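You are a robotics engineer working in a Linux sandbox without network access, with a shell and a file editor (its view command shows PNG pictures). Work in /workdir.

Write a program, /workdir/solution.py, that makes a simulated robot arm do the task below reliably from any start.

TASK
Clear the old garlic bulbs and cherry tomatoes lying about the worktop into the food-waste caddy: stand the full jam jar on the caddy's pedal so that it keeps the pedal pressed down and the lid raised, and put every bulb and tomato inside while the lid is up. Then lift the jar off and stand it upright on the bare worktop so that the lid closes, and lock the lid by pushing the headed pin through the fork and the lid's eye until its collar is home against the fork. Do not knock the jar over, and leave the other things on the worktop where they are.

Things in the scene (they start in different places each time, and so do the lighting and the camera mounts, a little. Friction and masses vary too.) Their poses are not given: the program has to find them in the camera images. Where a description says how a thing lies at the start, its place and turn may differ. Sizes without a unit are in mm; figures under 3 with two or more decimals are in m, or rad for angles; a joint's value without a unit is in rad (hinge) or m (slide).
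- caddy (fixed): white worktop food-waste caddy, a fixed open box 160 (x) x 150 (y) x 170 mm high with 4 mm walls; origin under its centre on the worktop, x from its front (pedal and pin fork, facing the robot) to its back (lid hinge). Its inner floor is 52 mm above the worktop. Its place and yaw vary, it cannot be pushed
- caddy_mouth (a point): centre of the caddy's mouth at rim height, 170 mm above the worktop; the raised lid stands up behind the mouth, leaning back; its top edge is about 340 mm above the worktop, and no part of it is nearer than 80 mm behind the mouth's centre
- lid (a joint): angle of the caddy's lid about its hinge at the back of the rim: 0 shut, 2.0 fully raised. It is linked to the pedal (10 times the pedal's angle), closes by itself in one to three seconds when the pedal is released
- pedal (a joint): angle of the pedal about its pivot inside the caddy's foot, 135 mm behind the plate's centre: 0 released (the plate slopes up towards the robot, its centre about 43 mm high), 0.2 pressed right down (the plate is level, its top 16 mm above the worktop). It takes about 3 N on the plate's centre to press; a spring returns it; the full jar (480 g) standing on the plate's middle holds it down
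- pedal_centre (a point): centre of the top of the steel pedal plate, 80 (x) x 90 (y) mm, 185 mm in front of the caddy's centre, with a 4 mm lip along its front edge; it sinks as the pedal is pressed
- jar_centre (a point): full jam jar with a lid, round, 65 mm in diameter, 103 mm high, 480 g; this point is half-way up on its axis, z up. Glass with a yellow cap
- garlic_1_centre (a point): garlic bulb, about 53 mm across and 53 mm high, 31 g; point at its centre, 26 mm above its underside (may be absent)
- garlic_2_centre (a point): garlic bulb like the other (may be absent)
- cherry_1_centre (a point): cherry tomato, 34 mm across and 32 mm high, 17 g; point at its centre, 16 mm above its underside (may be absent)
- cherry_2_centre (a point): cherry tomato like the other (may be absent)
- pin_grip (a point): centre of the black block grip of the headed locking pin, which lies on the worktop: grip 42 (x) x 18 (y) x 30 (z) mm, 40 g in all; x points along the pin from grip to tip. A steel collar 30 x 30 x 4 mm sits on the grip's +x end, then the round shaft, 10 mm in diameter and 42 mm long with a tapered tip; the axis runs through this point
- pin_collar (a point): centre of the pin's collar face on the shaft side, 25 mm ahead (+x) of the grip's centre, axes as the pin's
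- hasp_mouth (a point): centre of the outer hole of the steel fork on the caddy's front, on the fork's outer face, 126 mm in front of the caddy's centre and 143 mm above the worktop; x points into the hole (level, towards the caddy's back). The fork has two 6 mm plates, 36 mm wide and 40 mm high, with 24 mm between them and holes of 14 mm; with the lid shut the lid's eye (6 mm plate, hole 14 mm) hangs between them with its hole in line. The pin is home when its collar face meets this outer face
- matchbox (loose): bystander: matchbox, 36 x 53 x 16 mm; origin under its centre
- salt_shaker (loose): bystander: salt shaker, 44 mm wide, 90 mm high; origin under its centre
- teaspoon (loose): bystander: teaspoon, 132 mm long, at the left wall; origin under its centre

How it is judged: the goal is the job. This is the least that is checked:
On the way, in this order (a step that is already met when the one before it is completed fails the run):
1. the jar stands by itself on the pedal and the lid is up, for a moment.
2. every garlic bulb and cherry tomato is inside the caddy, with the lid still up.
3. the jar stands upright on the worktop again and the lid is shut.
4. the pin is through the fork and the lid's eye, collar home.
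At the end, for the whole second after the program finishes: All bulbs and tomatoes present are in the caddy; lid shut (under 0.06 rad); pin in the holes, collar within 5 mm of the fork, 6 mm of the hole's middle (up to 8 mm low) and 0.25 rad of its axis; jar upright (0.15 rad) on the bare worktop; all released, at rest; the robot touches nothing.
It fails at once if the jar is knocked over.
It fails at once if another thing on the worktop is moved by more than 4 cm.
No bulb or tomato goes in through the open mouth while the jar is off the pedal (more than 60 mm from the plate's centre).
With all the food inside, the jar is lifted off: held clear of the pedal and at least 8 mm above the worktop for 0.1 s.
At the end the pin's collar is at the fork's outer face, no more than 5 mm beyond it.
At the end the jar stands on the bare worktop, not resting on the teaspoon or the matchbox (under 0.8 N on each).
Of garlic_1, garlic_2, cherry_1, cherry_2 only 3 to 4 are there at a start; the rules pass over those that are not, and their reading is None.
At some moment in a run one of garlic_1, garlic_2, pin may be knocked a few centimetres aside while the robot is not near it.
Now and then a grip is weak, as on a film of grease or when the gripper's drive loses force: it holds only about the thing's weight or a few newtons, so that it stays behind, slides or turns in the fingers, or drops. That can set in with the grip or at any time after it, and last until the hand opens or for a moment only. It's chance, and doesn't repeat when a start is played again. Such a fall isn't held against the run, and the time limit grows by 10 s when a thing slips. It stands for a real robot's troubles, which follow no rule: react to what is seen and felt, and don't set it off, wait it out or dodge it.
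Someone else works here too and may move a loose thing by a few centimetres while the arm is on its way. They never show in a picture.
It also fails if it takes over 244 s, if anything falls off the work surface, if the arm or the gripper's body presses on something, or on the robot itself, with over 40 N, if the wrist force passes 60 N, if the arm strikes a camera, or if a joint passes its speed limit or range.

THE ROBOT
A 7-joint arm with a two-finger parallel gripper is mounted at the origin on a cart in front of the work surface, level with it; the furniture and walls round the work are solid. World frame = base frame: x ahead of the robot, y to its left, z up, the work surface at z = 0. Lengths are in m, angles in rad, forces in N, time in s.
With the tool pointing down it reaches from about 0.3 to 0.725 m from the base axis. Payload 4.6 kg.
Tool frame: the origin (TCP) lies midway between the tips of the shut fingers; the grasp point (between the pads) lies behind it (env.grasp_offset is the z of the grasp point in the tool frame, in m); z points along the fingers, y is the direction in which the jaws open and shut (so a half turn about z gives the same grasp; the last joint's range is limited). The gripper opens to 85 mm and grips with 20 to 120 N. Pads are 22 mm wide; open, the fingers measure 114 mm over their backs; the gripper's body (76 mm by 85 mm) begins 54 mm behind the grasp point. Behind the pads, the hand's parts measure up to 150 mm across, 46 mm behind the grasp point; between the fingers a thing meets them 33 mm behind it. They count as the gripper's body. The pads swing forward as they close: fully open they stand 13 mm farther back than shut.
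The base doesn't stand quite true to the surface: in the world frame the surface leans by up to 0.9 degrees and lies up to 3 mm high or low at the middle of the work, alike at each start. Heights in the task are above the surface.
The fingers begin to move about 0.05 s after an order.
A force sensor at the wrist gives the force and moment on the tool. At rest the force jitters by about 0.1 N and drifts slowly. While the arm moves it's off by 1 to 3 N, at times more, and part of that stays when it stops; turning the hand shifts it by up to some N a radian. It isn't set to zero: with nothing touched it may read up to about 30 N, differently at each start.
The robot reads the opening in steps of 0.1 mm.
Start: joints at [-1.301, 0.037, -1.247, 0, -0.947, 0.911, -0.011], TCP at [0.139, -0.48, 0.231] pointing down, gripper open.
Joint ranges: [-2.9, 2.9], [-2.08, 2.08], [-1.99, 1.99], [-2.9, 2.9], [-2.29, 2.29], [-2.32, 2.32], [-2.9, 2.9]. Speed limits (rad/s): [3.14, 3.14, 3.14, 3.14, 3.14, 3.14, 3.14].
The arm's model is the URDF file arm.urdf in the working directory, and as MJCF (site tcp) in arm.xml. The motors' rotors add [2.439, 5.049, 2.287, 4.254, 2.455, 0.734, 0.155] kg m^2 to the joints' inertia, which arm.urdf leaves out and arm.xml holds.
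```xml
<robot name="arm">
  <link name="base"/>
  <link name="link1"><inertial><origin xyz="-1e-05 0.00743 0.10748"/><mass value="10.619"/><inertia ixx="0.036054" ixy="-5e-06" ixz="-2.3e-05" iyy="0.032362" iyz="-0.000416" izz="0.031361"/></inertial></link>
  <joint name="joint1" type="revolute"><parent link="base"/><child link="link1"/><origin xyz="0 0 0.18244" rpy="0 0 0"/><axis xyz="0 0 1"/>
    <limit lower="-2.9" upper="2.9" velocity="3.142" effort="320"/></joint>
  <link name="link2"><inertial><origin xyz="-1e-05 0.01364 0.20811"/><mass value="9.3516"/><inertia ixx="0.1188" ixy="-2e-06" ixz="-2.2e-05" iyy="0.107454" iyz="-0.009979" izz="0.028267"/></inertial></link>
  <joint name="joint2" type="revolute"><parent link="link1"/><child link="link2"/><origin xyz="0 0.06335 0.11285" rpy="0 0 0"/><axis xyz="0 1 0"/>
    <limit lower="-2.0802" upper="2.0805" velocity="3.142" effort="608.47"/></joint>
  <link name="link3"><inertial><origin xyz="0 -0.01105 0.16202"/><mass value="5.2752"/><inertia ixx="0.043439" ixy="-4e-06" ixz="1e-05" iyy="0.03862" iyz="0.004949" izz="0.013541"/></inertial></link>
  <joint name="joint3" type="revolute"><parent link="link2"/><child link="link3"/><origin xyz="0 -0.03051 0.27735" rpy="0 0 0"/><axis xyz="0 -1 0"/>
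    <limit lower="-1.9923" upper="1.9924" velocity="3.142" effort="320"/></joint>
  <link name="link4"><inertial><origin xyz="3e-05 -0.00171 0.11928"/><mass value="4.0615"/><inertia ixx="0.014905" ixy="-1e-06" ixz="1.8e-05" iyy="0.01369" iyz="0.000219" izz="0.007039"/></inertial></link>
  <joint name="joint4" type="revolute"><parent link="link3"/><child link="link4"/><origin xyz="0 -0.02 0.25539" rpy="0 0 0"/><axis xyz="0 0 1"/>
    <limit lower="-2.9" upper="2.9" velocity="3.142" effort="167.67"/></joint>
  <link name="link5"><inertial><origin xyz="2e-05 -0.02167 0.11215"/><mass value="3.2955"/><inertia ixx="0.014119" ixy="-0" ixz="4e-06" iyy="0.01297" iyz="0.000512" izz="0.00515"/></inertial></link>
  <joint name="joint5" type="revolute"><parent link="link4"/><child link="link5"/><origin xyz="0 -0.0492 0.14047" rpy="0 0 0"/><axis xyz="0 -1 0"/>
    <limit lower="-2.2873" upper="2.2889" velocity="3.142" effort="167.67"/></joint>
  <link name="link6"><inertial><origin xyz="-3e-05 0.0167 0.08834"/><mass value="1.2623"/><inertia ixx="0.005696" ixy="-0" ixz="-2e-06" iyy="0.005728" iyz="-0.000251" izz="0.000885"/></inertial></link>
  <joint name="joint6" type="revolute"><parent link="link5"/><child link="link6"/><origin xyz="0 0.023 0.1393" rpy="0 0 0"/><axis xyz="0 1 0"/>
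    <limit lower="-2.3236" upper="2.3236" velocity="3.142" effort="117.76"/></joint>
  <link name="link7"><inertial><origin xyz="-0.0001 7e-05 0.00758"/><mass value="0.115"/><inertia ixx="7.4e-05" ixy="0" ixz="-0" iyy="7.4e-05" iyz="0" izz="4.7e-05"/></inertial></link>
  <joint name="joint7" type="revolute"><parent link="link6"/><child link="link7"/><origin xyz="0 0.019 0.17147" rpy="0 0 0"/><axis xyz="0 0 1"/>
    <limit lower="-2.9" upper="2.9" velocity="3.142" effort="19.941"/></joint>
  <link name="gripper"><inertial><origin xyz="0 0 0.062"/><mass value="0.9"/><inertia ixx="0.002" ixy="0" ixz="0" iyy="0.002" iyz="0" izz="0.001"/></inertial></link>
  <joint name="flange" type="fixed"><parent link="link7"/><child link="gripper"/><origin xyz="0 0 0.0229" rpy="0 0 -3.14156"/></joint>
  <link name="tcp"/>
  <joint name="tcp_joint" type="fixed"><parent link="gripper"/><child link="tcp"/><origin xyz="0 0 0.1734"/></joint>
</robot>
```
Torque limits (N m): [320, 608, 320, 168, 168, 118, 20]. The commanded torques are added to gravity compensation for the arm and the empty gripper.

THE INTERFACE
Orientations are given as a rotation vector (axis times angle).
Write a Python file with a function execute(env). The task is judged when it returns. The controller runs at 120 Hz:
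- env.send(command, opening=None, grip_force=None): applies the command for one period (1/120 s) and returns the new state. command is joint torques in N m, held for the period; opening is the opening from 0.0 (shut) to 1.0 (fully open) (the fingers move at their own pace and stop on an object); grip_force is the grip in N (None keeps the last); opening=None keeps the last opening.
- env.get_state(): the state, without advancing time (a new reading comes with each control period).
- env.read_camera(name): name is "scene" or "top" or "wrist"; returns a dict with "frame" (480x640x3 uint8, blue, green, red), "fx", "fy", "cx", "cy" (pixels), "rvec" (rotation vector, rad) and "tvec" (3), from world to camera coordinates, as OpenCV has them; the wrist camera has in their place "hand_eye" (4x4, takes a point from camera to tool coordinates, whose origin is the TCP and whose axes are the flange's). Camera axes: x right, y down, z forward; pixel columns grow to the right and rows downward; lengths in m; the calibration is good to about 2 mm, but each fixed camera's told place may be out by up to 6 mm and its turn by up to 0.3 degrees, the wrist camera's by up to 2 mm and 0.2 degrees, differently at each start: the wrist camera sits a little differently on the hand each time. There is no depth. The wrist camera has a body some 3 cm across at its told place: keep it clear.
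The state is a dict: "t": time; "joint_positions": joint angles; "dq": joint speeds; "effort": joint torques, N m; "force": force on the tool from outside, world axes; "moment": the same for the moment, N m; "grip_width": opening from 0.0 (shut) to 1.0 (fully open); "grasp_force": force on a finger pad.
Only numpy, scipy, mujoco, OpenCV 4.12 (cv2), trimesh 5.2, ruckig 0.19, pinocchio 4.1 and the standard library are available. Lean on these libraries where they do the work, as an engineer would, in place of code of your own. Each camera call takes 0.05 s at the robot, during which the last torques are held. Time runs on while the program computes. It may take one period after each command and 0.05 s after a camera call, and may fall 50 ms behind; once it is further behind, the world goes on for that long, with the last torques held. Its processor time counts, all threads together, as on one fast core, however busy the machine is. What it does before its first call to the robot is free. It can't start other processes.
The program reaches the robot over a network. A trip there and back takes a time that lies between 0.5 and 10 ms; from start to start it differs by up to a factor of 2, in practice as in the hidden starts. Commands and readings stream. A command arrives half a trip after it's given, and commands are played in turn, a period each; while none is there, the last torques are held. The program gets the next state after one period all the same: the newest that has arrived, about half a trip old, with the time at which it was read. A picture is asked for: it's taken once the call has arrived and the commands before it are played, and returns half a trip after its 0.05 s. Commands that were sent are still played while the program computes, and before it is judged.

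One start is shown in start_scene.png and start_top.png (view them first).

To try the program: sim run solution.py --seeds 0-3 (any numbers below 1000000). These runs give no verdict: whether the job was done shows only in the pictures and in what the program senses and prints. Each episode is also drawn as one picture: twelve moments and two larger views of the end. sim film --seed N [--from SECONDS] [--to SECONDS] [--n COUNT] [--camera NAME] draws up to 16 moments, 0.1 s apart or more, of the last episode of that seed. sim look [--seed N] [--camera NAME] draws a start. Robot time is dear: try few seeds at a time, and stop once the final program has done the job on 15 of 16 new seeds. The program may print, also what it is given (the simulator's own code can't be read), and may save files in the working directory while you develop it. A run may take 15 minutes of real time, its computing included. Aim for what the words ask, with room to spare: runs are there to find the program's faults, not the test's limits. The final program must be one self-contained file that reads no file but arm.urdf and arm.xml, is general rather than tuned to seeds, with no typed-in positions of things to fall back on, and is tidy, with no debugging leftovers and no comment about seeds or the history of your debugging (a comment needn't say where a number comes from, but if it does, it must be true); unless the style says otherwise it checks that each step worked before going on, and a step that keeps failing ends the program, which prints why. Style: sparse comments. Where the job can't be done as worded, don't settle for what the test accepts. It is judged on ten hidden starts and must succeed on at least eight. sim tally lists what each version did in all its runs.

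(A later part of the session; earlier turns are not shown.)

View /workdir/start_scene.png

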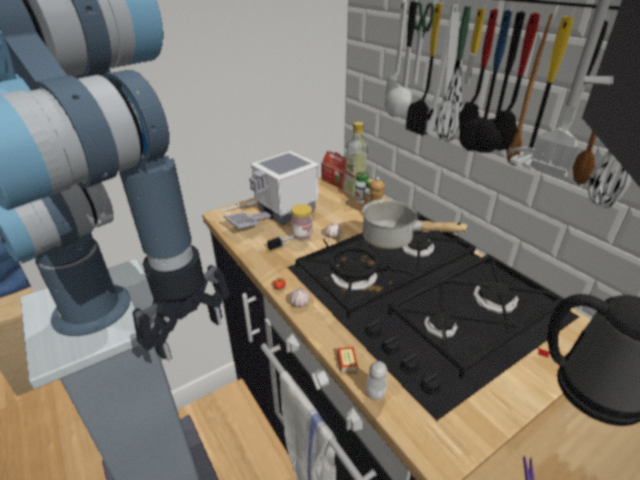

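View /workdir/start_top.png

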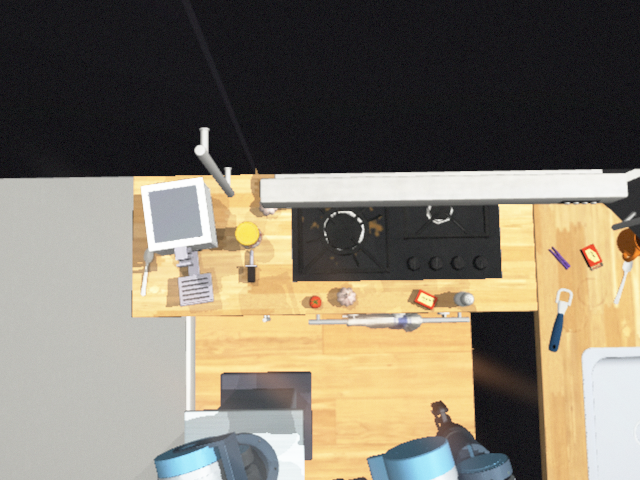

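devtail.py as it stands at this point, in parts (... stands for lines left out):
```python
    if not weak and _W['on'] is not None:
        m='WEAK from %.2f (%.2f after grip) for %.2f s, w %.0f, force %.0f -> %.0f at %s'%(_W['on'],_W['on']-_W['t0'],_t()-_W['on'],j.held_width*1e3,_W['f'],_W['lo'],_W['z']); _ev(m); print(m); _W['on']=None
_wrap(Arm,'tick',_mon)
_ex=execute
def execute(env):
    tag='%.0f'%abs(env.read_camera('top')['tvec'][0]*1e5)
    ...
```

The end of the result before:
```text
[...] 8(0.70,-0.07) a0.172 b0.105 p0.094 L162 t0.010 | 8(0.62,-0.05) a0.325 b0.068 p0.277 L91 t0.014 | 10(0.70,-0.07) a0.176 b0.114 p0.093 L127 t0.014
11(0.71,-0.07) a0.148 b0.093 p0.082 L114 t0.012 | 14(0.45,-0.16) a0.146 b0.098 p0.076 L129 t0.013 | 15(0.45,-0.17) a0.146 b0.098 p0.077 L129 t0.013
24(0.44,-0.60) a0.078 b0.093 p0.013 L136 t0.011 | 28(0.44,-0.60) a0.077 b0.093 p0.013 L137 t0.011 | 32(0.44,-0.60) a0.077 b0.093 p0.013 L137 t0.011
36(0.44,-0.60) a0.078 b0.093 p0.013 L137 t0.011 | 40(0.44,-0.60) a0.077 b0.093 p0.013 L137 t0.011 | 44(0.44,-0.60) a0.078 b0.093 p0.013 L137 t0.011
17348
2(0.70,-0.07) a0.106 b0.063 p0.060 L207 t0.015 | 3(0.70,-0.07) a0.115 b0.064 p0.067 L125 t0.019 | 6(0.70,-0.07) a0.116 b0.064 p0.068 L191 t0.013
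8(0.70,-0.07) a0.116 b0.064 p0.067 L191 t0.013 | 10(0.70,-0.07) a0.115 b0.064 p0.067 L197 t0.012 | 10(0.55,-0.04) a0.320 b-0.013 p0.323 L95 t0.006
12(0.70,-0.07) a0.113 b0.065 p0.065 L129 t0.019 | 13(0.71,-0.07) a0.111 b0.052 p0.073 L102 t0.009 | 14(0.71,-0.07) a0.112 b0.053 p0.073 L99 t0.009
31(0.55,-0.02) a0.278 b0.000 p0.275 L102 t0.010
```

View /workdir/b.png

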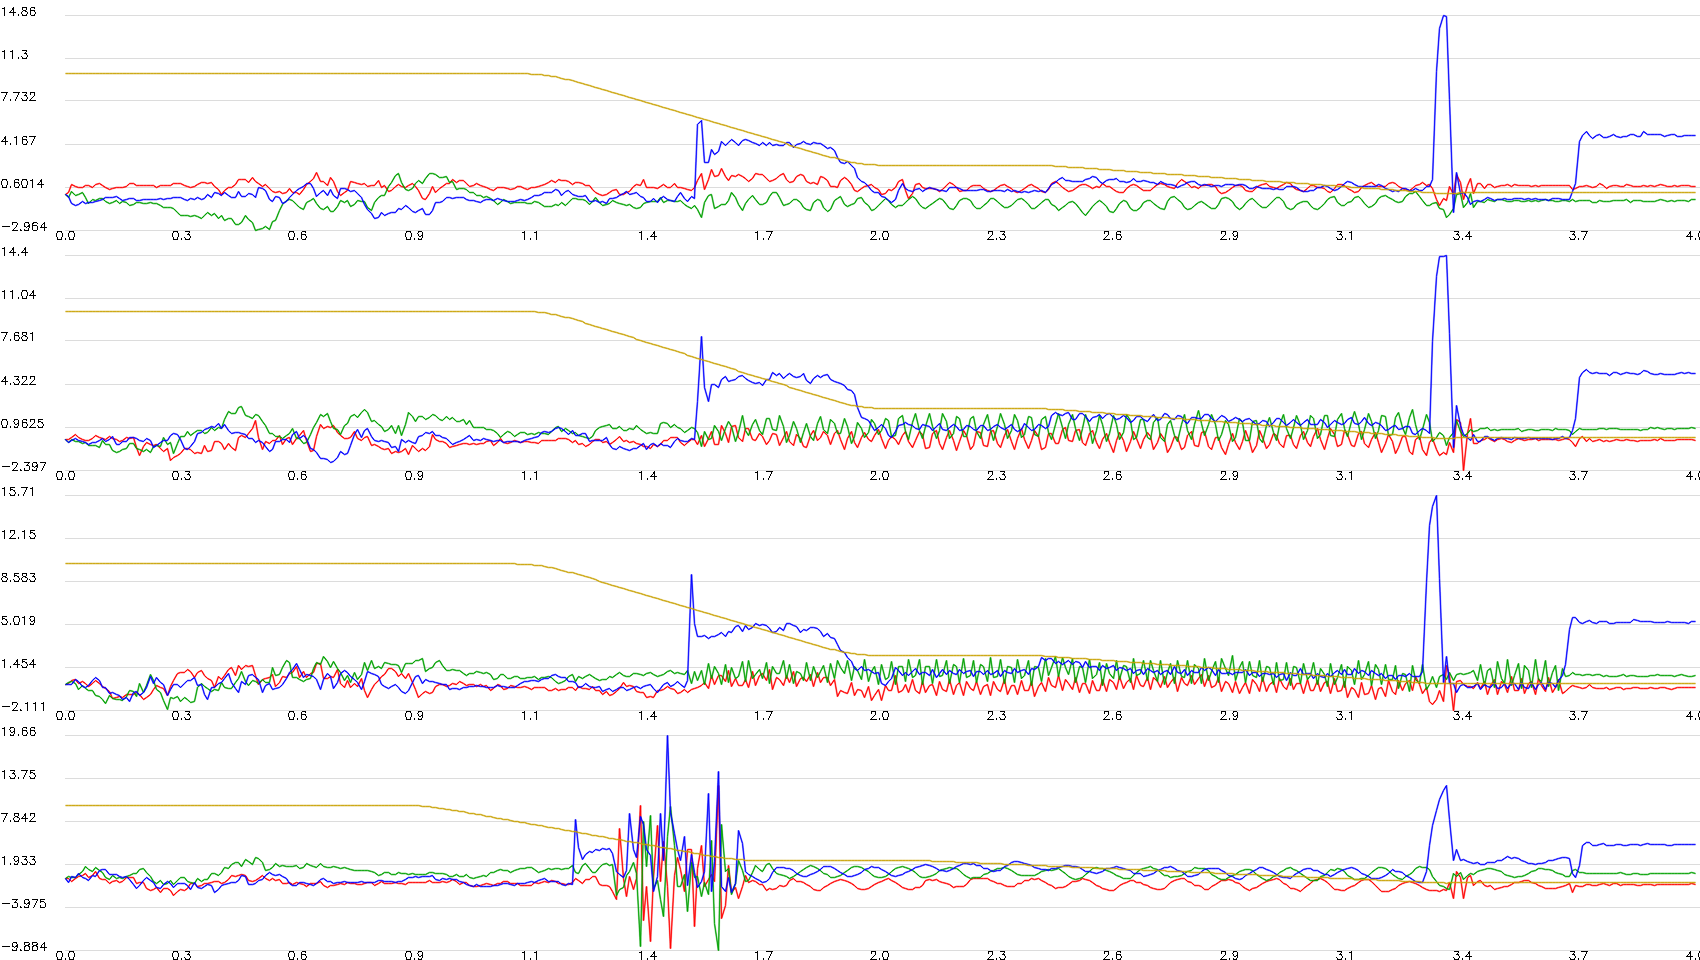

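```bash
cd /workdir; python - <<'E'
s=open('solution.py').read()
def R(a,b):
    global s
    assert s.count(a)==1,(a,s.count(a)); s=s.replace(a,b)
def B(a,b,new):
    global s
    i=s.index(a); j=s.index(b,i) if b else len(s); s=s[:i]+new+s[j:]

B("    def unload(self","class View:",'''    def unload(self, start_force, leave=2.0):
        """Yield to a contact until it pushes with no more than `leave`."""
        velocity = np.zeros(3)
        for _ in range(90):
            push = self.force - start_force
            size = np.linalg.norm(push)
            if size <= leave:
                break
            velocity += 0.1 * (push / size * 0.005 - velocity)
            self.tick(self.pose + np.r_[velocity * DT, 0, 0, 0])

    def push(self, direction, distance, force=8.0, speed=0.02):
        """Advance until resisted by `force`, yielding sideways. True on resistance."""
        start_force, start = self.steady_force(), self.pose[:3].copy()
        velocity, resisted = np.zeros(3), 0
        for _ in range(round((distance / speed + 3) / DT)):
            felt = self.force - start_force
            against = -felt @ direction
            side = felt + against * direction
            side *= max(0.0, 1 - 1.0 / max(np.linalg.norm(side), 1e-6))
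            forward = speed * np.clip(1 - against / force, 0, 1) + 0.001 * min(1.25 * force - against, 2)
            velocity += 0.08 * (direction * forward + np.clip(side * 0.0012, -0.012, 0.012) - velocity)
            self.tick(self.pose + np.r_[velocity * DT, 0, 0, 0])
            resisted = resisted + 1 if against > 0.8 * force else max(resisted - 1, 0)
            if resisted > 40 or (self.pose[:3] - start) @ direction > distance:
                break
        return resisted > 40

    def fingers(self, width):
        """Drive the fingers gently to a width and wait until they stand still."""
        self.opening, self.grip_force = min(width / STROKE, 1.0), 25.0
        self.hold(0.1)
        for _ in range(15):
            before = self.width
            self.hold(0.1)
            if abs(self.width - before) < 0.0003:
                break

    def squeeze(self, force):
        for self.grip_force in np.linspace(self.grip_force, force, 20):
            self.tick(self.pose)
        self.hold(0.05)


''')
R("self.opening, self.grip_force = 1.0, 40.0","self.opening, self.grip_force = 1.0, 25.0")

B("def find_jar","@dataclass(eq=False)\nclass Food",'''def find_jar(view):
    """Centre of the standing jar's underside, from the outline of its yellow cap."""
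    cap = rings((CAP_RADIUS, JAR_HEIGHT - 0.001), (CAP_RADIUS, JAR_HEIGHT - 0.012))
    kernel = np.ones((5, 5), np.uint8)
    best = (0.001, None)
    for level in (0.55, 0.4):
        yellow = cv2.morphologyEx((view.cap(level) & (view.open > 0)).astype(np.uint8), cv2.MORPH_CLOSE, kernel)
        for contour in blobs(cv2.morphologyEx(yellow, cv2.MORPH_OPEN, kernel), 1500):
            guess = view.on_plane(contour.mean(axis=0), JAR_HEIGHT) - [0, 0, JAR_HEIGHT]
            base, misfit = fit_outline(view, contour, view.open, lambda p: cap + p, guess)
            if misfit < best[0] and -0.012 < base[2] < 0.06:
                best = misfit, base
    return best[1]


def cap_row(view):
    """Picture row of the near edge of the held jar's cap."""
    return 180 + np.argmax(view.cap(0.4)[180:420, 250:290].mean(axis=1) > 0.6)


''')
R('''    def correct(self, correction):''','''    def cap(self, level):
        return (self.yellowness - self.redness > level) & (self.yellowness > level + 0.15) & (self.light > 35)

    def correct(self, correction):''')
R("""        self.open = np.zeros(""","""        self.red = (self.redness > 0.5) & (self.light > 35)
        self.open = np.zeros(""")
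R('"tomato": (view.redness > 0.55) & (view.light > 35)}','"tomato": view.red}')
R("(view.redness > 0.55).astype","view.red.astype")
R("def find_food(view, visible):","def find_food(view, visible, floor=0.0):")
R("corner, cell, shape, height)","corner, cell, shape, floor + height)")
B("            food = Food(kind, np.r_[centre, height])","@dataclass(eq=False)\nclass Pin",'''            food = Food(kind, np.r_[centre, floor + height])
            if centre[0] > FRONT_X and view.shows(food.solid(), visible) > 0.9:
                if kind == "tomato" or real_garlic(view, food):
                    found.append(food)
    return found


def real_garlic(view, food):
    """Haze on the lens tints grey things, and the black hob, nearly like garlic."""
    def typical(image, *radii):
        pixels = view.project(food.centre + rings(*((radius, 0) for radius in radii)))
        return np.median(map_coordinates(image, pixels.T[::-1], order=0))

    inside = (0.007, 0.013, 0.019)
    if on_hob(food.centre, 0.01) and typical(view.light, *inside) < 1.45 * typical(view.light, 0.038):
        return False
    return 0.036 < typical(view.redness - 0.7 * view.yellowness, *inside) < 0.135


''')
R('''def yaw_range(point):''','''def on_hob(point, margin=0.0):
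    return (point[0] > HOB_X - margin) & (point[1] < HOB_Y + margin)


def yaw_range(point):''')
R("((x < HOB_X - 0.005) | (y > HOB_Y + 0.006))","~on_hob((x, y), 0.006)")

B("class Job:",None,'''class Job:
    def __init__(self, env):
        self.env, self.arm = env, Arm(env)
        self.correction = np.zeros(6)
        self.scene = None
        self.load = None          # spheres of the thing in the hand
        self.held_width = self.held_force = 0.0
        self.weak_ticks = 0
        self.picked_at = None
        self.blocked_grasps = []
        self.food_total = self.food_inside = 0

    def run(self):
        self.persist("finding the caddy", self.survey)
        self.persist("standing the jar on the pedal", self.open_lid)
        while self.persist("clearing the food", self.clear_next_food, tries=6):
            pass
        self.persist("taking the jar off the pedal", self.shut_lid)
        self.persist("locking the lid", self.lock)
        self.arm.hold(0.5)

    def persist(self, name, step, tries=5):
        for _ in range(tries):
            try:
                return step()
            except Setback as setback:
                reason = f"{name}: {setback}"
                print(f"{self.arm.state['t']:.1f} s, {reason}")
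                self.recover()
        raise GiveUp(f"{reason} ({tries} tries)")

    def recover(self):
        """Put down whatever is still in the hand, and get clear."""
        arm = self.arm
        self.held_force = 0.0
        if self.load is not None and not self.lost_grip():
            try:
                self.put_down()
            except Setback as setback:
                print(f"while putting it down: {setback}")
        if self.load is not None:
            self.load = None
            arm.fingers(self.held_width + 0.025)
        elif arm.opening == 0:
            arm.fingers(arm.width + 0.025)
        arm.move(backed_off(arm.pose, 0.04) if arm.pose[2] < 0.05 else arm.pose, 0.1, force=35)
        arm.move(overhead(arm.pose), 0.2, force=35)
        arm.fingers(STROKE)
        if self.scene:
            self.look()

    def put_down(self):
        """Set the load, which may have slid down in the fingers, on the nearest safe place."""
        arm, scene = self.arm, self.scene
        here = arm.pose
        if np.linalg.norm((here - self.picked_at)[:2]) < 0.01 and here[2] < self.picked_at[2] + 0.08:
            return self.set_down(self.picked_at, 0.04)
        if self.load is HELD_FOOD and scene.lid is LID_RAISED and np.linalg.norm(here[:2] - scene.caddy[:2]) < 0.045:
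            return self.release_food()
        if self.load is HELD_JAR and np.linalg.norm((here[:3] - scene.at_caddy(JAR_SEAT))[:2]) < 0.05:
            spot = hand_pose(scene.at_caddy(JAR_SEAT) + [0, 0, JAR_GRIP_Z], here[3])
        else:
            spot = self.nearest_room()
        if self.load is HELD_JAR:
            if np.linalg.norm((here - spot)[:2]) > 0.015:
                self.carry_jar(spot, 0.025)
            self.go(at_height(spot, arm.pose[2]))
            scene.jar = spot[:3] - [0, 0, JAR_GRIP_Z]
        else:
            self.travel(spot + 0.05 * UP)
        self.set_down(spot, 0.04)

    def nearest_room(self):
        arm = self.arm
        arm.rest()
        z = JAR_GRIP_Z if self.load is HELD_JAR else 0.008
        yaw = 0.0 if self.load is HELD_PIN else arm.pose[3]
        places = [arm.pose[:2]] + list(np.mgrid[FRONT_X + 0.05:0.7:0.02, -0.4:0.15:0.02].reshape(2, -1).T)
        spheres = np.vstack([hand_spheres(arm.width + 0.025), self.load])
        for place in sorted(places, key=lambda place: np.linalg.norm(place - arm.pose[:2])):
            pose = hand_pose([*place, z], yaw)
            if (place[0] > FRONT_X + 0.04 and not on_hob(place, 0.02) and reachable(pose)
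                    and self.scene.clearance([pose], spheres, ("jar",) * (self.load is HELD_JAR)) > 0.008):
                return pose
        return self.picked_at

    # Looking

    def picture(self):
        self.arm.rest()
        picture = self.env.read_camera("wrist")
        self.arm.state = self.env.get_state()
        return View(picture, self.arm.hand(), self.correction)

    def look(self):
        return self.scene.update(self.picture())

    def search(self, found, poses):
        for pose in poses:
            self.travel(np.array(pose, float))
            if found(*self.look()):
                return True
        return False

    def look_at_caddy(self):
        self.travel(np.r_[self.scene.at_caddy([-0.14, -0.015, 0.26]), self.scene.caddy[2], 0.45, 0.1])
        view = self.picture()
        self.scene.update(view)
        return view

    def survey(self):
        views = []
        for pose in SWEEP + [CADDY_VIEW]:
            self.go(np.array(pose))
            views.append(self.picture())
        caddy, _ = fit_caddy(views[-1:], spot_caddy(views[-1]))
        # Views with the hand turned both ways reveal how the camera sits on it.
        for yaw in (-1.3, 1.5):
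            point = caddy[:2] - 0.03 * heading(yaw) - [0.03, 0]
            self.go(np.array([point[0], min(point[1], WALL_Y - 0.14), 0.245, yaw, 0.15, 0.03]))
            views.append(self.picture())
        for view in views:
            view.correct(np.zeros(6))
        caddy, correction = fit_caddy(views[-4:], caddy)
        if min(panel_match(view, caddy, 1.5) for view in views[-3:]) < 0.6:
            raise Setback("the lid's outline does not fit the pictures")
        self.scene, self.correction = Scene(caddy), correction
        for view in views[-3:] + views[:-3]:
            view.correct(correction)
            self.scene.update(view)
        kinds = [food.kind for food in self.scene.food]
        self.food_total = max(3, sum(min(kinds.count(kind), 2) for kind in FOOD_SIZE))

    # Moving

    def lost_grip(self):
        return self.load is not None and self.arm.width < self.held_width - 0.008

    def slipping(self):
        weak = self.load is not None and self.arm.state["grasp_force"] < 0.7 * self.held_force
        self.weak_ticks = self.weak_ticks + 1 if weak else 0
        return self.weak_ticks > 3 or self.lost_grip()

    def go(self, pose, speed=0.35, force=18.0):
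        start_force = self.arm.force.copy()
        if not self.arm.move(pose, speed, force, self.slipping):
            if self.lost_grip():
                raise Setback("it slipped out of the fingers")
            if self.weak_ticks > 3:
                raise Setback("the grip went weak")
            self.arm.unload(start_force)
            raise Setback("the hand bumped into something")

    def spheres(self):
        hand = hand_spheres(self.arm.width)
        return hand if self.load is None else np.vstack([hand, self.load])

    def roomy_path(self, start, paths, without=()):
        """The first of the paths that has room, or else the roomiest."""
        spheres = self.spheres()
        enough = min(0.02, self.scene.clearance([start, paths[0][-1]], spheres, without) - 0.003)
        best = (-np.inf, None)
        for path in paths:
            gap = self.scene.clearance(along_path([start] + path), spheres, without)
            if gap > best[0]:
                best = gap, path
            if gap >= enough:
                break
        return best[1]

    def travel(self, goal):
        start = self.arm.pose
        rise, fall = overhead(start), overhead(goal)
        paths = [[rise, fall, goal]]
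        if np.linalg.norm((goal - start)[:2]) < 0.05 and abs(goal[3] - start[3]) < 0.6:
            paths.insert(0, [goal])
        for x, y in ((0.56, -0.05), (0.5, 0.0), (0.45, -0.05)):
            via = np.r_[x, y, TRAVEL_Z + 0.01, (rise + fall)[3:] / 2]
            paths.append([rise, via, fall, goal])
            paths.append([rise, np.r_[via[:3], rise[3:]], np.r_[via[:3], fall[3:]], fall, goal])
        self.arm.rest(0.1)
        for pose in self.roomy_path(start, paths):
            self.go(pose, 0.35 if self.load is None else 0.25)

    def best_pose(self, candidates, gap, roomy=0.02):
        """The reachable candidate with room to spare and the least leaning and turning."""
        def effort(pose):
            again = sum(np.linalg.norm((pose - old)[:2]) < 0.02 and abs(np.sin(pose[3] - old[3])) < 0.35
                        for old in self.blocked_grasps)
            return 0.015 * np.linalg.norm(pose[4:]) + 0.0015 * abs(pose[3] - self.arm.pose[3]) + 0.03 * again

        self.arm.rest(0.0)
        best = (-np.inf, None)
        for pose in sorted(filter(reachable, candidates), key=effort):
            if roomy - effort(pose) <= best[0]:
                break
            score = min(gap(pose), roomy) - effort(pose)
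            if score > best[0]:
                best = score, pose
        if best[1] is None:
            raise Setback("it is out of reach")
        return best[1]

    def yaws(self, point):
        low, high = yaw_range(point)
        return np.r_[np.linspace(low + 0.03, high - 0.03, 28), self.arm.pose[3]]

    def grasp_gap(self, pose, width, without):
        hover = backed_off(pose, HOVER)
        return min(self.scene.clearance(np.linspace(pose, hover, 4), hand_spheres(width), without),
                   self.scene.clearance(np.linspace(hover, overhead(hover), 4), hand_spheres(STROKE), without))

    def home_in(self, plan, refind):
        """Hover over the planned grasp and look again, until the thing stays where it was seen."""
        grasp = plan()
        for _ in range(4):
            self.travel(backed_off(grasp, HOVER))
            if not refind(*self.look()):
                self.travel(overhead(self.arm.pose))
                if not refind(*self.look()):
                    return None
                grasp = plan()
                continue
            previous, grasp = grasp, plan()
            if np.linalg.norm((grasp - previous)[:3]) < 0.008 and np.abs(grasp - previous)[3:].max() < 0.15:
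                self.go(backed_off(grasp, HOVER))
                return grasp
        return None

    def grip(self, grasp, opening, force, widths, load, shortfall=0.003):
        arm = self.arm
        arm.fingers(opening)
        start_force = arm.force.copy()
        if not arm.move(grasp, 0.05, force=6.0):
            arm.unload(start_force)
            if arm.pose[2] > grasp[2] + shortfall:
                self.blocked_grasps.append(grasp)
                raise Setback("a finger landed on something")
            grasp = arm.pose + 0.002 * UP
            arm.move(grasp)
        arm.fingers(0)
        arm.squeeze(force)
        if not widths[0] < arm.width < widths[1]:
            self.blocked_grasps.append(grasp)
            raise Setback(f"the fingers closed to {arm.width * 1000:.0f} mm")
        if arm.state["grasp_force"] < 0.55 * force:
            raise Setback("the grip is weak")
        arm.unload(start_force, 5.0)
        self.load, self.picked_at = load, grasp
        self.held_width, self.held_force = arm.width, arm.state["grasp_force"]

    def set_down(self, pose, careful_from=0.012):
        """Lower the load until something carries it, and let go."""
        arm = self.arm
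        start_force = arm.force.copy()
        landed = not arm.move(at_height(pose, min(pose[2] + careful_from, arm.pose[2])), 0.035, force=10.0)
        if not landed:
            start_force = arm.steady_force()
            landed = not arm.move(pose - 0.006 * UP, 0.015, force=8.0)
        arm.unload(start_force, 7.0)
        self.load = None
        arm.fingers(self.held_width + 0.025)

    # The jar

    def locate_jar(self):
        if self.scene.jar is None and not self.search(lambda jar, pin, food: jar is not None, SWEEP[1:] + WIDE_SWEEP):
            raise Setback("the jar is not seen standing anywhere")

    def jar_pose(self, base):
        point = base + [0, 0, JAR_GRIP_Z]
        return self.best_pose([hand_pose(point, yaw) for yaw in self.yaws(point)],
                              lambda pose: self.grasp_gap(pose, STROKE, ("jar", "pedal")))

    def move_jar(self, destination):
        """Stand the jar at destination(), and look where it has ended up."""
        scene = self.scene

        def plan():
            level = JAR_SEAT[2] if scene.jar_on_pedal(0.04) else 0.0
            return self.jar_pose(np.r_[scene.jar[:2], level if scene.jar[2] < level + 0.008 else scene.jar[2]])

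        grasp = self.home_in(plan, lambda jar, pin, food: jar is not None)
        if grasp is None:
            scene.jar = None
            raise Setback("the jar is not where it was")
        base = destination()
        goal = self.jar_pose(base)
        self.grip(grasp, STROKE, 55, (0.055, 0.072), HELD_JAR)
        gripped_row = cap_row(self.picture())
        self.go(at_height(grasp, JAR_GRIP_Z + JAR_CARRY_Z), 0.12)
        if abs(cap_row(self.picture()) - gripped_row) > 7:
            raise Setback("the jar has slid in the fingers")
        self.carry_jar(goal)
        self.set_down(goal)
        scene.jar = base
        self.go(backed_off(goal, HOVER), 0.15)
        if self.look()[0] is None:
            self.go(overhead(goal))
            scene.jar = self.look()[0]
            self.locate_jar()

    def carry_jar(self, goal, extra_height=0.0):
        height = JAR_GRIP_Z + JAR_CARRY_Z + extra_height
        start, goal = at_height(self.arm.pose, height), at_height(goal, height)
        paths = [[goal]]
        for x, y in ((-0.15, -0.09), (-0.15, -0.14), (-0.18, -0.1), (-0.18, -0.17)):
            for yaw in ((start[3] + goal[3]) / 2, start[3], goal[3]):
                paths.append([hand_pose(self.scene.at_caddy([x, y, height]), yaw), goal])
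        for pose in [start] + self.roomy_path(start, paths, ("jar", "pedal")):
            self.go(pose, 0.2)

    def pedal_is_down(self):
        return self.scene.jar_on_pedal(0.015) and abs(self.scene.jar[2] - JAR_SEAT[2]) < 0.007

    def open_lid(self):
        scene = self.scene
        self.locate_jar()
        scene.lid = LID_SWING
        if not self.pedal_is_down():
            self.move_jar(lambda: scene.at_caddy(JAR_SEAT))
        if not self.pedal_is_down():
            raise Setback("the jar does not stand on the pressed pedal")
        if panel_match(self.look_at_caddy(), scene.caddy, 4) > 0.4:
            raise Setback("the lid has not risen")
        scene.lid = LID_RAISED

    def jar_spot(self):
        """A bare place near the pedal that leaves the hand room at the jar and at the pin."""
        scene = self.scene
        best = (-np.inf, None)
        for x, y in itertools.product(np.arange(FRONT_X + 0.06, 0.68, 0.015), np.arange(HOB_Y + 0.04, 0.1, 0.015)):
            base = np.array([x, y, 0])
            gap = scene.clearance([hand_pose([x, y, JAR_GRIP_Z], 0)], HELD_JAR, ("jar",))
            from_caddy = (scene.caddy[:2] - base[:2]) @ heading(scene.caddy[2] + np.pi / 2)
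            from_pin = np.linalg.norm(base - scene.pin.centre) if scene.pin else 1.0
            score = (3 * min(gap, 0.025) + min(from_caddy, 0.16) / 2 + min(from_pin, 0.14) / 2
                     - np.linalg.norm(base - scene.at_caddy(JAR_SEAT)) / 20)
            if gap > 0.004 and score > best[0]:
                best = score, base
        if best[1] is None:
            raise Setback("there is no bare place for the jar")
        return best[1]

    def jar_is_parked(self):
        return not self.scene.jar_on_pedal(0.09) and abs(self.scene.jar[2]) < 0.007 and not on_hob(self.scene.jar, 0.033)

    def shut_lid(self):
        scene = self.scene
        self.locate_jar()
        scene.lid = LID_SWING
        if not self.jar_is_parked():
            self.move_jar(self.jar_spot)
        if not self.jar_is_parked():
            raise Setback("the jar does not stand on the worktop")
        if not any(panel_match(self.look_at_caddy(), scene.caddy, 2) > 0.7 for _ in range(8)):
            raise Setback("the lid has not shut")
        scene.lid = []

    # The food

    def clear_next_food(self):
        """Put one piece into the caddy. False once the worktop is seen to be clear."""
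        scene = self.scene
        if scene.lid is not LID_RAISED:
            self.open_lid()
        if scene.food or self.search(lambda *_: scene.food, SWEEP[::-1]):
            self.pick_food()
            self.drop_food()
            return True
        if self.food_inside < self.food_total:
            if self.search(lambda *_: scene.food, WIDE_SWEEP):
                return True
            self.travel(self.over_mouth())
            self.count_food()
        if self.food_inside < self.food_total:
            raise Setback(f"only {self.food_inside} of {self.food_total} pieces are accounted for")
        return False

    def pick_food(self):
        scene = self.scene
        target = min(scene.food, key=lambda food: np.linalg.norm(food.centre[:2] - scene.caddy[:2]))
        opening = min(2 * target.radius + 0.028, STROKE)

        def plan():
            candidates = []
            for yaw, pitch in itertools.product(self.yaws(target.centre), (0, 0.2, -0.2, 0.4, -0.4)):
                depth = min(0.018, (target.centre[2] - 0.004 - 0.011 * abs(pitch)) / np.cos(pitch))
                candidates.append(backed_off(hand_pose(target.centre, yaw, pitch), -depth))
            return self.best_pose(candidates, lambda pose: self.grasp_gap(pose, opening, (target,)), 0.015)

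        def refind(jar, pin, food):
            nonlocal target
            alike = [item for item in food if item.kind == target.kind]
            if alike:
                target = min(alike, key=lambda item: np.linalg.norm(item.centre - target.centre))
            return bool(alike)

        grasp = self.home_in(plan, refind)
        scene.food = [food for food in scene.food if food is not target]
        if grasp is None:
            raise Setback(f"the {target.kind} is not where it was")
        self.grip(grasp, opening, 35, (1.3 * target.radius, 2.5 * target.radius), HELD_FOOD,
                  0.045 if on_hob(target.centre, 0.02) else 0.008)
        self.go(backed_off(grasp, 0.05) if grasp[4:].any() else grasp + 0.002 * UP, 0.15)

    def over_mouth(self):
        point = self.scene.at_caddy([-0.015, 0, TRAVEL_Z])
        outward, spheres = point[:2] / np.linalg.norm(point[:2]), self.spheres()
        return self.best_pose([np.r_[point, yaw, 0.25 * outward] for yaw in self.yaws(point)],
                              lambda pose: self.scene.clearance([pose], spheres))

    def drop_food(self):
        scene = self.scene
        above = self.over_mouth()
        self.travel(above)
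        if panel_match(self.picture(), scene.caddy, 4) > 0.5:
            scene.lid, scene.jar = LID_SWING, None
            raise Setback("the lid is down")
        self.go(above - 0.05 * UP, 0.15, force=10)
        self.release_food()
        self.go(above)
        self.arm.fingers(STROKE)
        self.count_food()

    def release_food(self):
        self.load = None
        self.arm.fingers(self.held_width + 0.02)
        self.food_inside += 1

    def count_food(self):
        """Pieces that fell in by themselves show up only here."""
        view = self.picture()
        mouth = view.covered([self.scene.at_caddy(box((-0.076, 0.076), (-0.071, 0.071), (0.17,)))], 0)
        self.food_inside = max(self.food_inside, len(find_food(view, mouth & (view.open > 0), CADDY_FLOOR_Z)))

    # The pin

    def pin_grasp(self):
        pin = self.scene.pin
        yaw = np.clip((pin.frame[2] + np.pi) % (2 * np.pi) - np.pi, *yaw_range(pin.centre))
        return backed_off(hand_pose(pin.centre, yaw, pin.pitch), -PIN_BITE)

    def jar_blocks_pin(self):
        gaps = [self.grasp_gap(self.pin_grasp(), 0.056, (self.scene.pin,) + other) for other in ((), ("jar",))]
        return gaps[0] < min(0.004, gaps[1])

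    def pick_pin(self):
        scene = self.scene

        def plan():
            if self.jar_blocks_pin():
                raise Setback("the jar is in the way")
            return self.pin_grasp()

        if scene.pin is None and not self.search(lambda jar, pin, food: pin, SWEEP[1:] + SWEEP[:1] + WIDE_SWEEP):
            raise Setback("the pin is not seen anywhere")
        if self.jar_blocks_pin():
            self.move_jar(self.jar_spot)
        grasp = self.home_in(plan, lambda jar, pin, food: pin)
        pin, scene.pin = scene.pin, None
        if grasp is None:
            raise Setback("the pin is not where it was")
        openings = (0.056, 0.046) if pin.on_side else (0.056, 0.046, 0.036)
        opening = max(openings, key=lambda width: min(self.grasp_gap(grasp, width, ()), 0.005))
        self.grip(grasp, opening, 60, (0.011, 0.033), HELD_PIN)

    def lock(self):
        scene, arm = self.scene, self.arm
        inward = np.r_[heading(scene.caddy[2]), 0]
        hasp = scene.at_caddy(HASP)

        def before_hasp(distance):
            return hand_pose(hasp - distance * inward - [0, 0, PIN_BITE], scene.caddy[2])

        def short_of(distance):
            return (hasp - arm.hand()[0]) @ inward - distance

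        self.pick_pin()
        gripped_row = collar_row(self.picture())
        ready = before_hasp(PIN_TIP_X + 0.008)
        lifted = at_height(arm.pose, ready[2])
        paths = [[lifted, before_hasp(PIN_TIP_X + 0.03), ready], [overhead(lifted), overhead(ready), ready]]
        for pose in self.roomy_path(arm.pose, paths):
            self.go(pose, 0.25)
        if abs(collar_row(self.picture()) - gripped_row) > 3:
            raise Setback("the pin has shifted in the fingers")
        arm.push(inward, PIN_TIP_X - PIN_COLLAR_X + 0.014)
        short = short_of(PIN_COLLAR_X)
        if short > 0.006:
            arm.move(arm.pose - np.r_[inward * (0.052 - short), 0, 0, 0], 0.03, force=35)
            raise Setback(f"the pin stopped {short * 1000:.0f} mm short")
        self.load = None
        arm.fingers(0.06)

        # The shut fingertips seat the released pin, and measure where its end is.
        seated = PIN_COLLAR_X - PIN_END_X + PAD_HALF
        self.go(before_hasp(seated + 0.025), 0.1)
        arm.fingers(0)
        touched = arm.push(inward, 0.032)
        short = short_of(seated)
        arm.move(before_hasp(seated + 0.025), 0.05, force=35)
        self.go(overhead(arm.pose))
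        if not touched or abs(short) > 0.0045:
            raise Setback("the pin is not home")


def execute(env):
    try:
        Job(env).run()
        print("Done: the food is in the caddy and the lid is locked.")
    except GiveUp as reason:
        print(f"Stopped at {reason}")
''')
R("TRAVEL_Z = 0.22\n","PAD_HALF = 0.011\nTRAVEL_Z = 0.22\nHOVER = 0.07\n")
R("0.004 - 0.011 * abs(pitch)","0.004 - PAD_HALF * abs(pitch)")
R("LID_HALF = (0.082, 0.077)\n","LID_HALF = (0.082, 0.077)\nCADDY_FLOOR_Z = 0.052\n")
R("def rest(self):","def rest(self, settle=0.25):"); R("self.hold(0.25)\n        self.state","self.hold(settle)\n        self.state")
R("""            landed = not arm.move(pose - 0.006""","""            arm.move(pose - 0.006""")
R("""        landed = not arm.move(at_height(pose, min(pose[2] + careful_from, arm.pose[2])), 0.035, force=10.0)
        if not landed:
""","""        if arm.move(at_height(pose, min(pose[2] + careful_from, arm.pose[2])), 0.035, force=10.0):
""")
open('solution.py','w').write(s)
s=open('devtail.py').read()
s=s.replace("_ex=execute","""_ff=find_food
def find_food(v,m,floor=0.):
    r=_ff(v,m,floor)
    if floor: _ev('inside',len(_PICS)-1,len(r),'of',_J[0].food_inside)
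    return r
_cp=cap_row
def cap_row(v):
    r=_cp(v); _ev('caprow',len(_PICS)-1,r); return r
_ex=execute""")
open('devtail.py','w').write(s)
E
python rep.py 17348 6 7 8 11;python rep.py 17234 0 24; sh dev.sh 1,4,5,6;  grep -hE "SET|PUSH|collar|CADDY|inside|caprow" $(ls -t d/r*.txt | head -4)
```

```text
6 [ 0.5535 -0.0193  0.0012] None [('garlic', array([ 0.703 , -0.0697,  0.026 ]))] 0.087
7 [ 0.5515 -0.0201  0.0018] Pin(frame=array([ 0.4442, -0.0362, -0.3229]), on_side=False) [('tomato', array([ 0.45  , -0.2151,  0.016 ]))] 0.073
8 [ 0.5535 -0.0193  0.0012] None [('garlic', array([ 0.7031, -0.0698,  0.026 ]))] 0.097
11 [0.4531 0.1378 0.0157] Pin(frame=array([0.4223, 0.0396, 0.3997]), on_side=False) [] 0.103
0 None None [('garlic', array([ 0.4486, -0.1675,  0.026 ])), ('tomato', array([ 0.4351, -0.3362,  0.016 ]))] 0.064
24 None None [] 0.064
seed 1: ran (136.38 s, 1.7 s of it while the program computed)
  peaks (forces smoothed over 0.04 s; joint_speed as a share of its limit): {'wrist_N': 19.38, 'joint_speed': 0.6}; upsets: ['garlic_2 knocked at 44.0 s']
  printed:
    81.6 s, taking the jar off the pedal: the grip is weak
    108.5 s, locking the lid: the grip went weak
    WEAK from 108.42 (2.35 after grip) for 0.10 s, w 17, force 58 -> 4 at [0.4367 0.1428 0.135 ]
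    Done: the food is in the caddy and the lid is locked.
    tag 17234
seed 4: ran (123.51 s, 1.65 s of it while the program computed)
  peaks (forces smoothed over 0.04 s; joint_speed as a share of its limit): {'wrist_N': 19.17, 'joint_speed': 0.61}
  printed:
    Done: the food is in the caddy and the lid is locked.
    tag 16919
seed 5: ran (133.27 s, 1.38 s of it while the program computed)
  peaks (forces smoothed over 0.04 s; joint_speed as a share of its limit): {'wrist_N': 17.74, 'joint_speed': 0.62}; upsets: ['pin knocked at 50.3 s']
  printed:
    74.6 s, clearing the food: the grip went weak
    WEAK from 74.60 (0.19 after grip) for 0.71 s, w 31, force 34 -> 8 at [ 0.4386 -0.3587  0.006 ]
    Done: the food is in the caddy and the lid is locked.
    tag 17083
seed 6: ran (112.92 s, 1.38 s of it while the program computed)
  peaks (forces smoothed over 0.04 s; joint_speed as a share of its limit): {'wrist_N': 17.55, 'joint_speed': 0.59}; upsets: ['garlic_1 knocked at 17.7 s']
  printed:
    Done: the food is in the caddy and the lid is locked.
    tag 20365
seed 1 drawn, picture: /workdir/pics/film_15_1.png
seed 4 drawn, picture: /workdir/pics/film_15_4.png
seed 5 drawn, picture: /workdir/pics/film_15_5.png
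seed 6 drawn, picture: /workdir/pics/film_15_6.png
4 run
10.8 CADDY [ 0.6677  0.0808 -0.0636] [-0.656  -0.3862  0.3898 -5.3266 -0.9077 -1.4756] 4
17.9 caprow 7 278
19.1 caprow 8 278
24.3 SET [ 0.4881  0.0922  0.073  -0.7033  0.     -0.    ] dz 0.5
40.6 inside 13 1 of 1
52.1 inside 16 1 of 2
68.2 inside 20 1 of 3
75.9 SET [ 0.4386 -0.3587  0.004   0.7967  0.      0.    ] dz -2.4
89.7 inside 25 3 of 4
100.9 caprow 30 278
102.0 caprow 31 277
107.7 SET [ 0.627  -0.061   0.057  -1.1848  0.     -0.    ] dz 0.6
119.6 collar 35 292
122.6 collar 36 292
126.0 PUSH True along 51.0 side -0.7 up -0.8
129.9 PUSH True along 22.4 side -0.5 up 0.7
10.8 CADDY [0.6563 0.1785 0.1371] [ 1.0154  0.999   1.3567 -1.949   1.485  -0.9722] 3
17.0 caprow 7 287
18.2 caprow 8 287
24.0 SET [ 0.478   0.1539  0.073   2.586  -0.      0.    ] dz 0.5
43.3 inside 13 1 of 1
55.6 inside 16 2 of 2
70.5 inside 20 3 of 3
88.0 caprow 27 284
89.0 caprow 28 284
94.7 SET [ 0.627   0.014   0.057  -0.6699  0.     -0.    ] dz 0.5
106.3 collar 32 298
115.5 SET [0.452 0.04  0.008 0.    0.    0.   ] dz 2.3
123.0 collar 35 298
125.8 collar 36 298
129.1 PUSH True along 50.6 side -0.5 up -0.8
133.0 PUSH True along 22.3 side -0.3 up 0.5
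10.8 CADDY [ 0.6752  0.1184 -0.1228] [ 0.4629  0.1146 -0.4372 -4.8855 -0.3189  0.279 ] 4
17.8 caprow 7 278
19.0 caprow 8 278
24.3 SET [ 0.4965  0.1404  0.073  -0.8122  0.     -0.    ] dz 0.5
41.4 inside 14 1 of 1
53.5 inside 17 2 of 2
66.5 inside 20 3 of 3
80.8 inside 24 4 of 4
92.1 caprow 29 280
93.1 caprow 30 280
99.0 SET [ 0.657  -0.046   0.057  -0.8122  0.     -0.    ] dz 0.6
109.8 collar 34 294
113.0 collar 35 294
116.3 PUSH True along 50.9 side -1.1 up -1.0
120.2 PUSH True along 22.4 side -0.5 up 0.7
10.8 CADDY [ 0.63    0.1607 -0.0345] [ 0.1575 -0.7424  2.6049 -2.0638  0.7057 -0.9974] 3
16.8 caprow 7 286
18.0 caprow 8 286
23.9 SET [ 0.4501  0.1669  0.073   2.4317 -0.      0.    ] dz 0.4
43.4 inside 13 1 of 1
55.0 inside 16 2 of 2
69.5 inside 20 3 of 3
81.0 caprow 25 285
82.1 caprow 26 285
88.2 SET [ 0.672  -0.001   0.057  -0.8915  0.     -0.    ] dz 0.5
99.1 collar 30 299
102.3 collar 31 298
105.7 PUSH True along 51.0 side -1.0 up -0.8
109.6 PUSH True along 22.5 side -0.6 up 0.9
```

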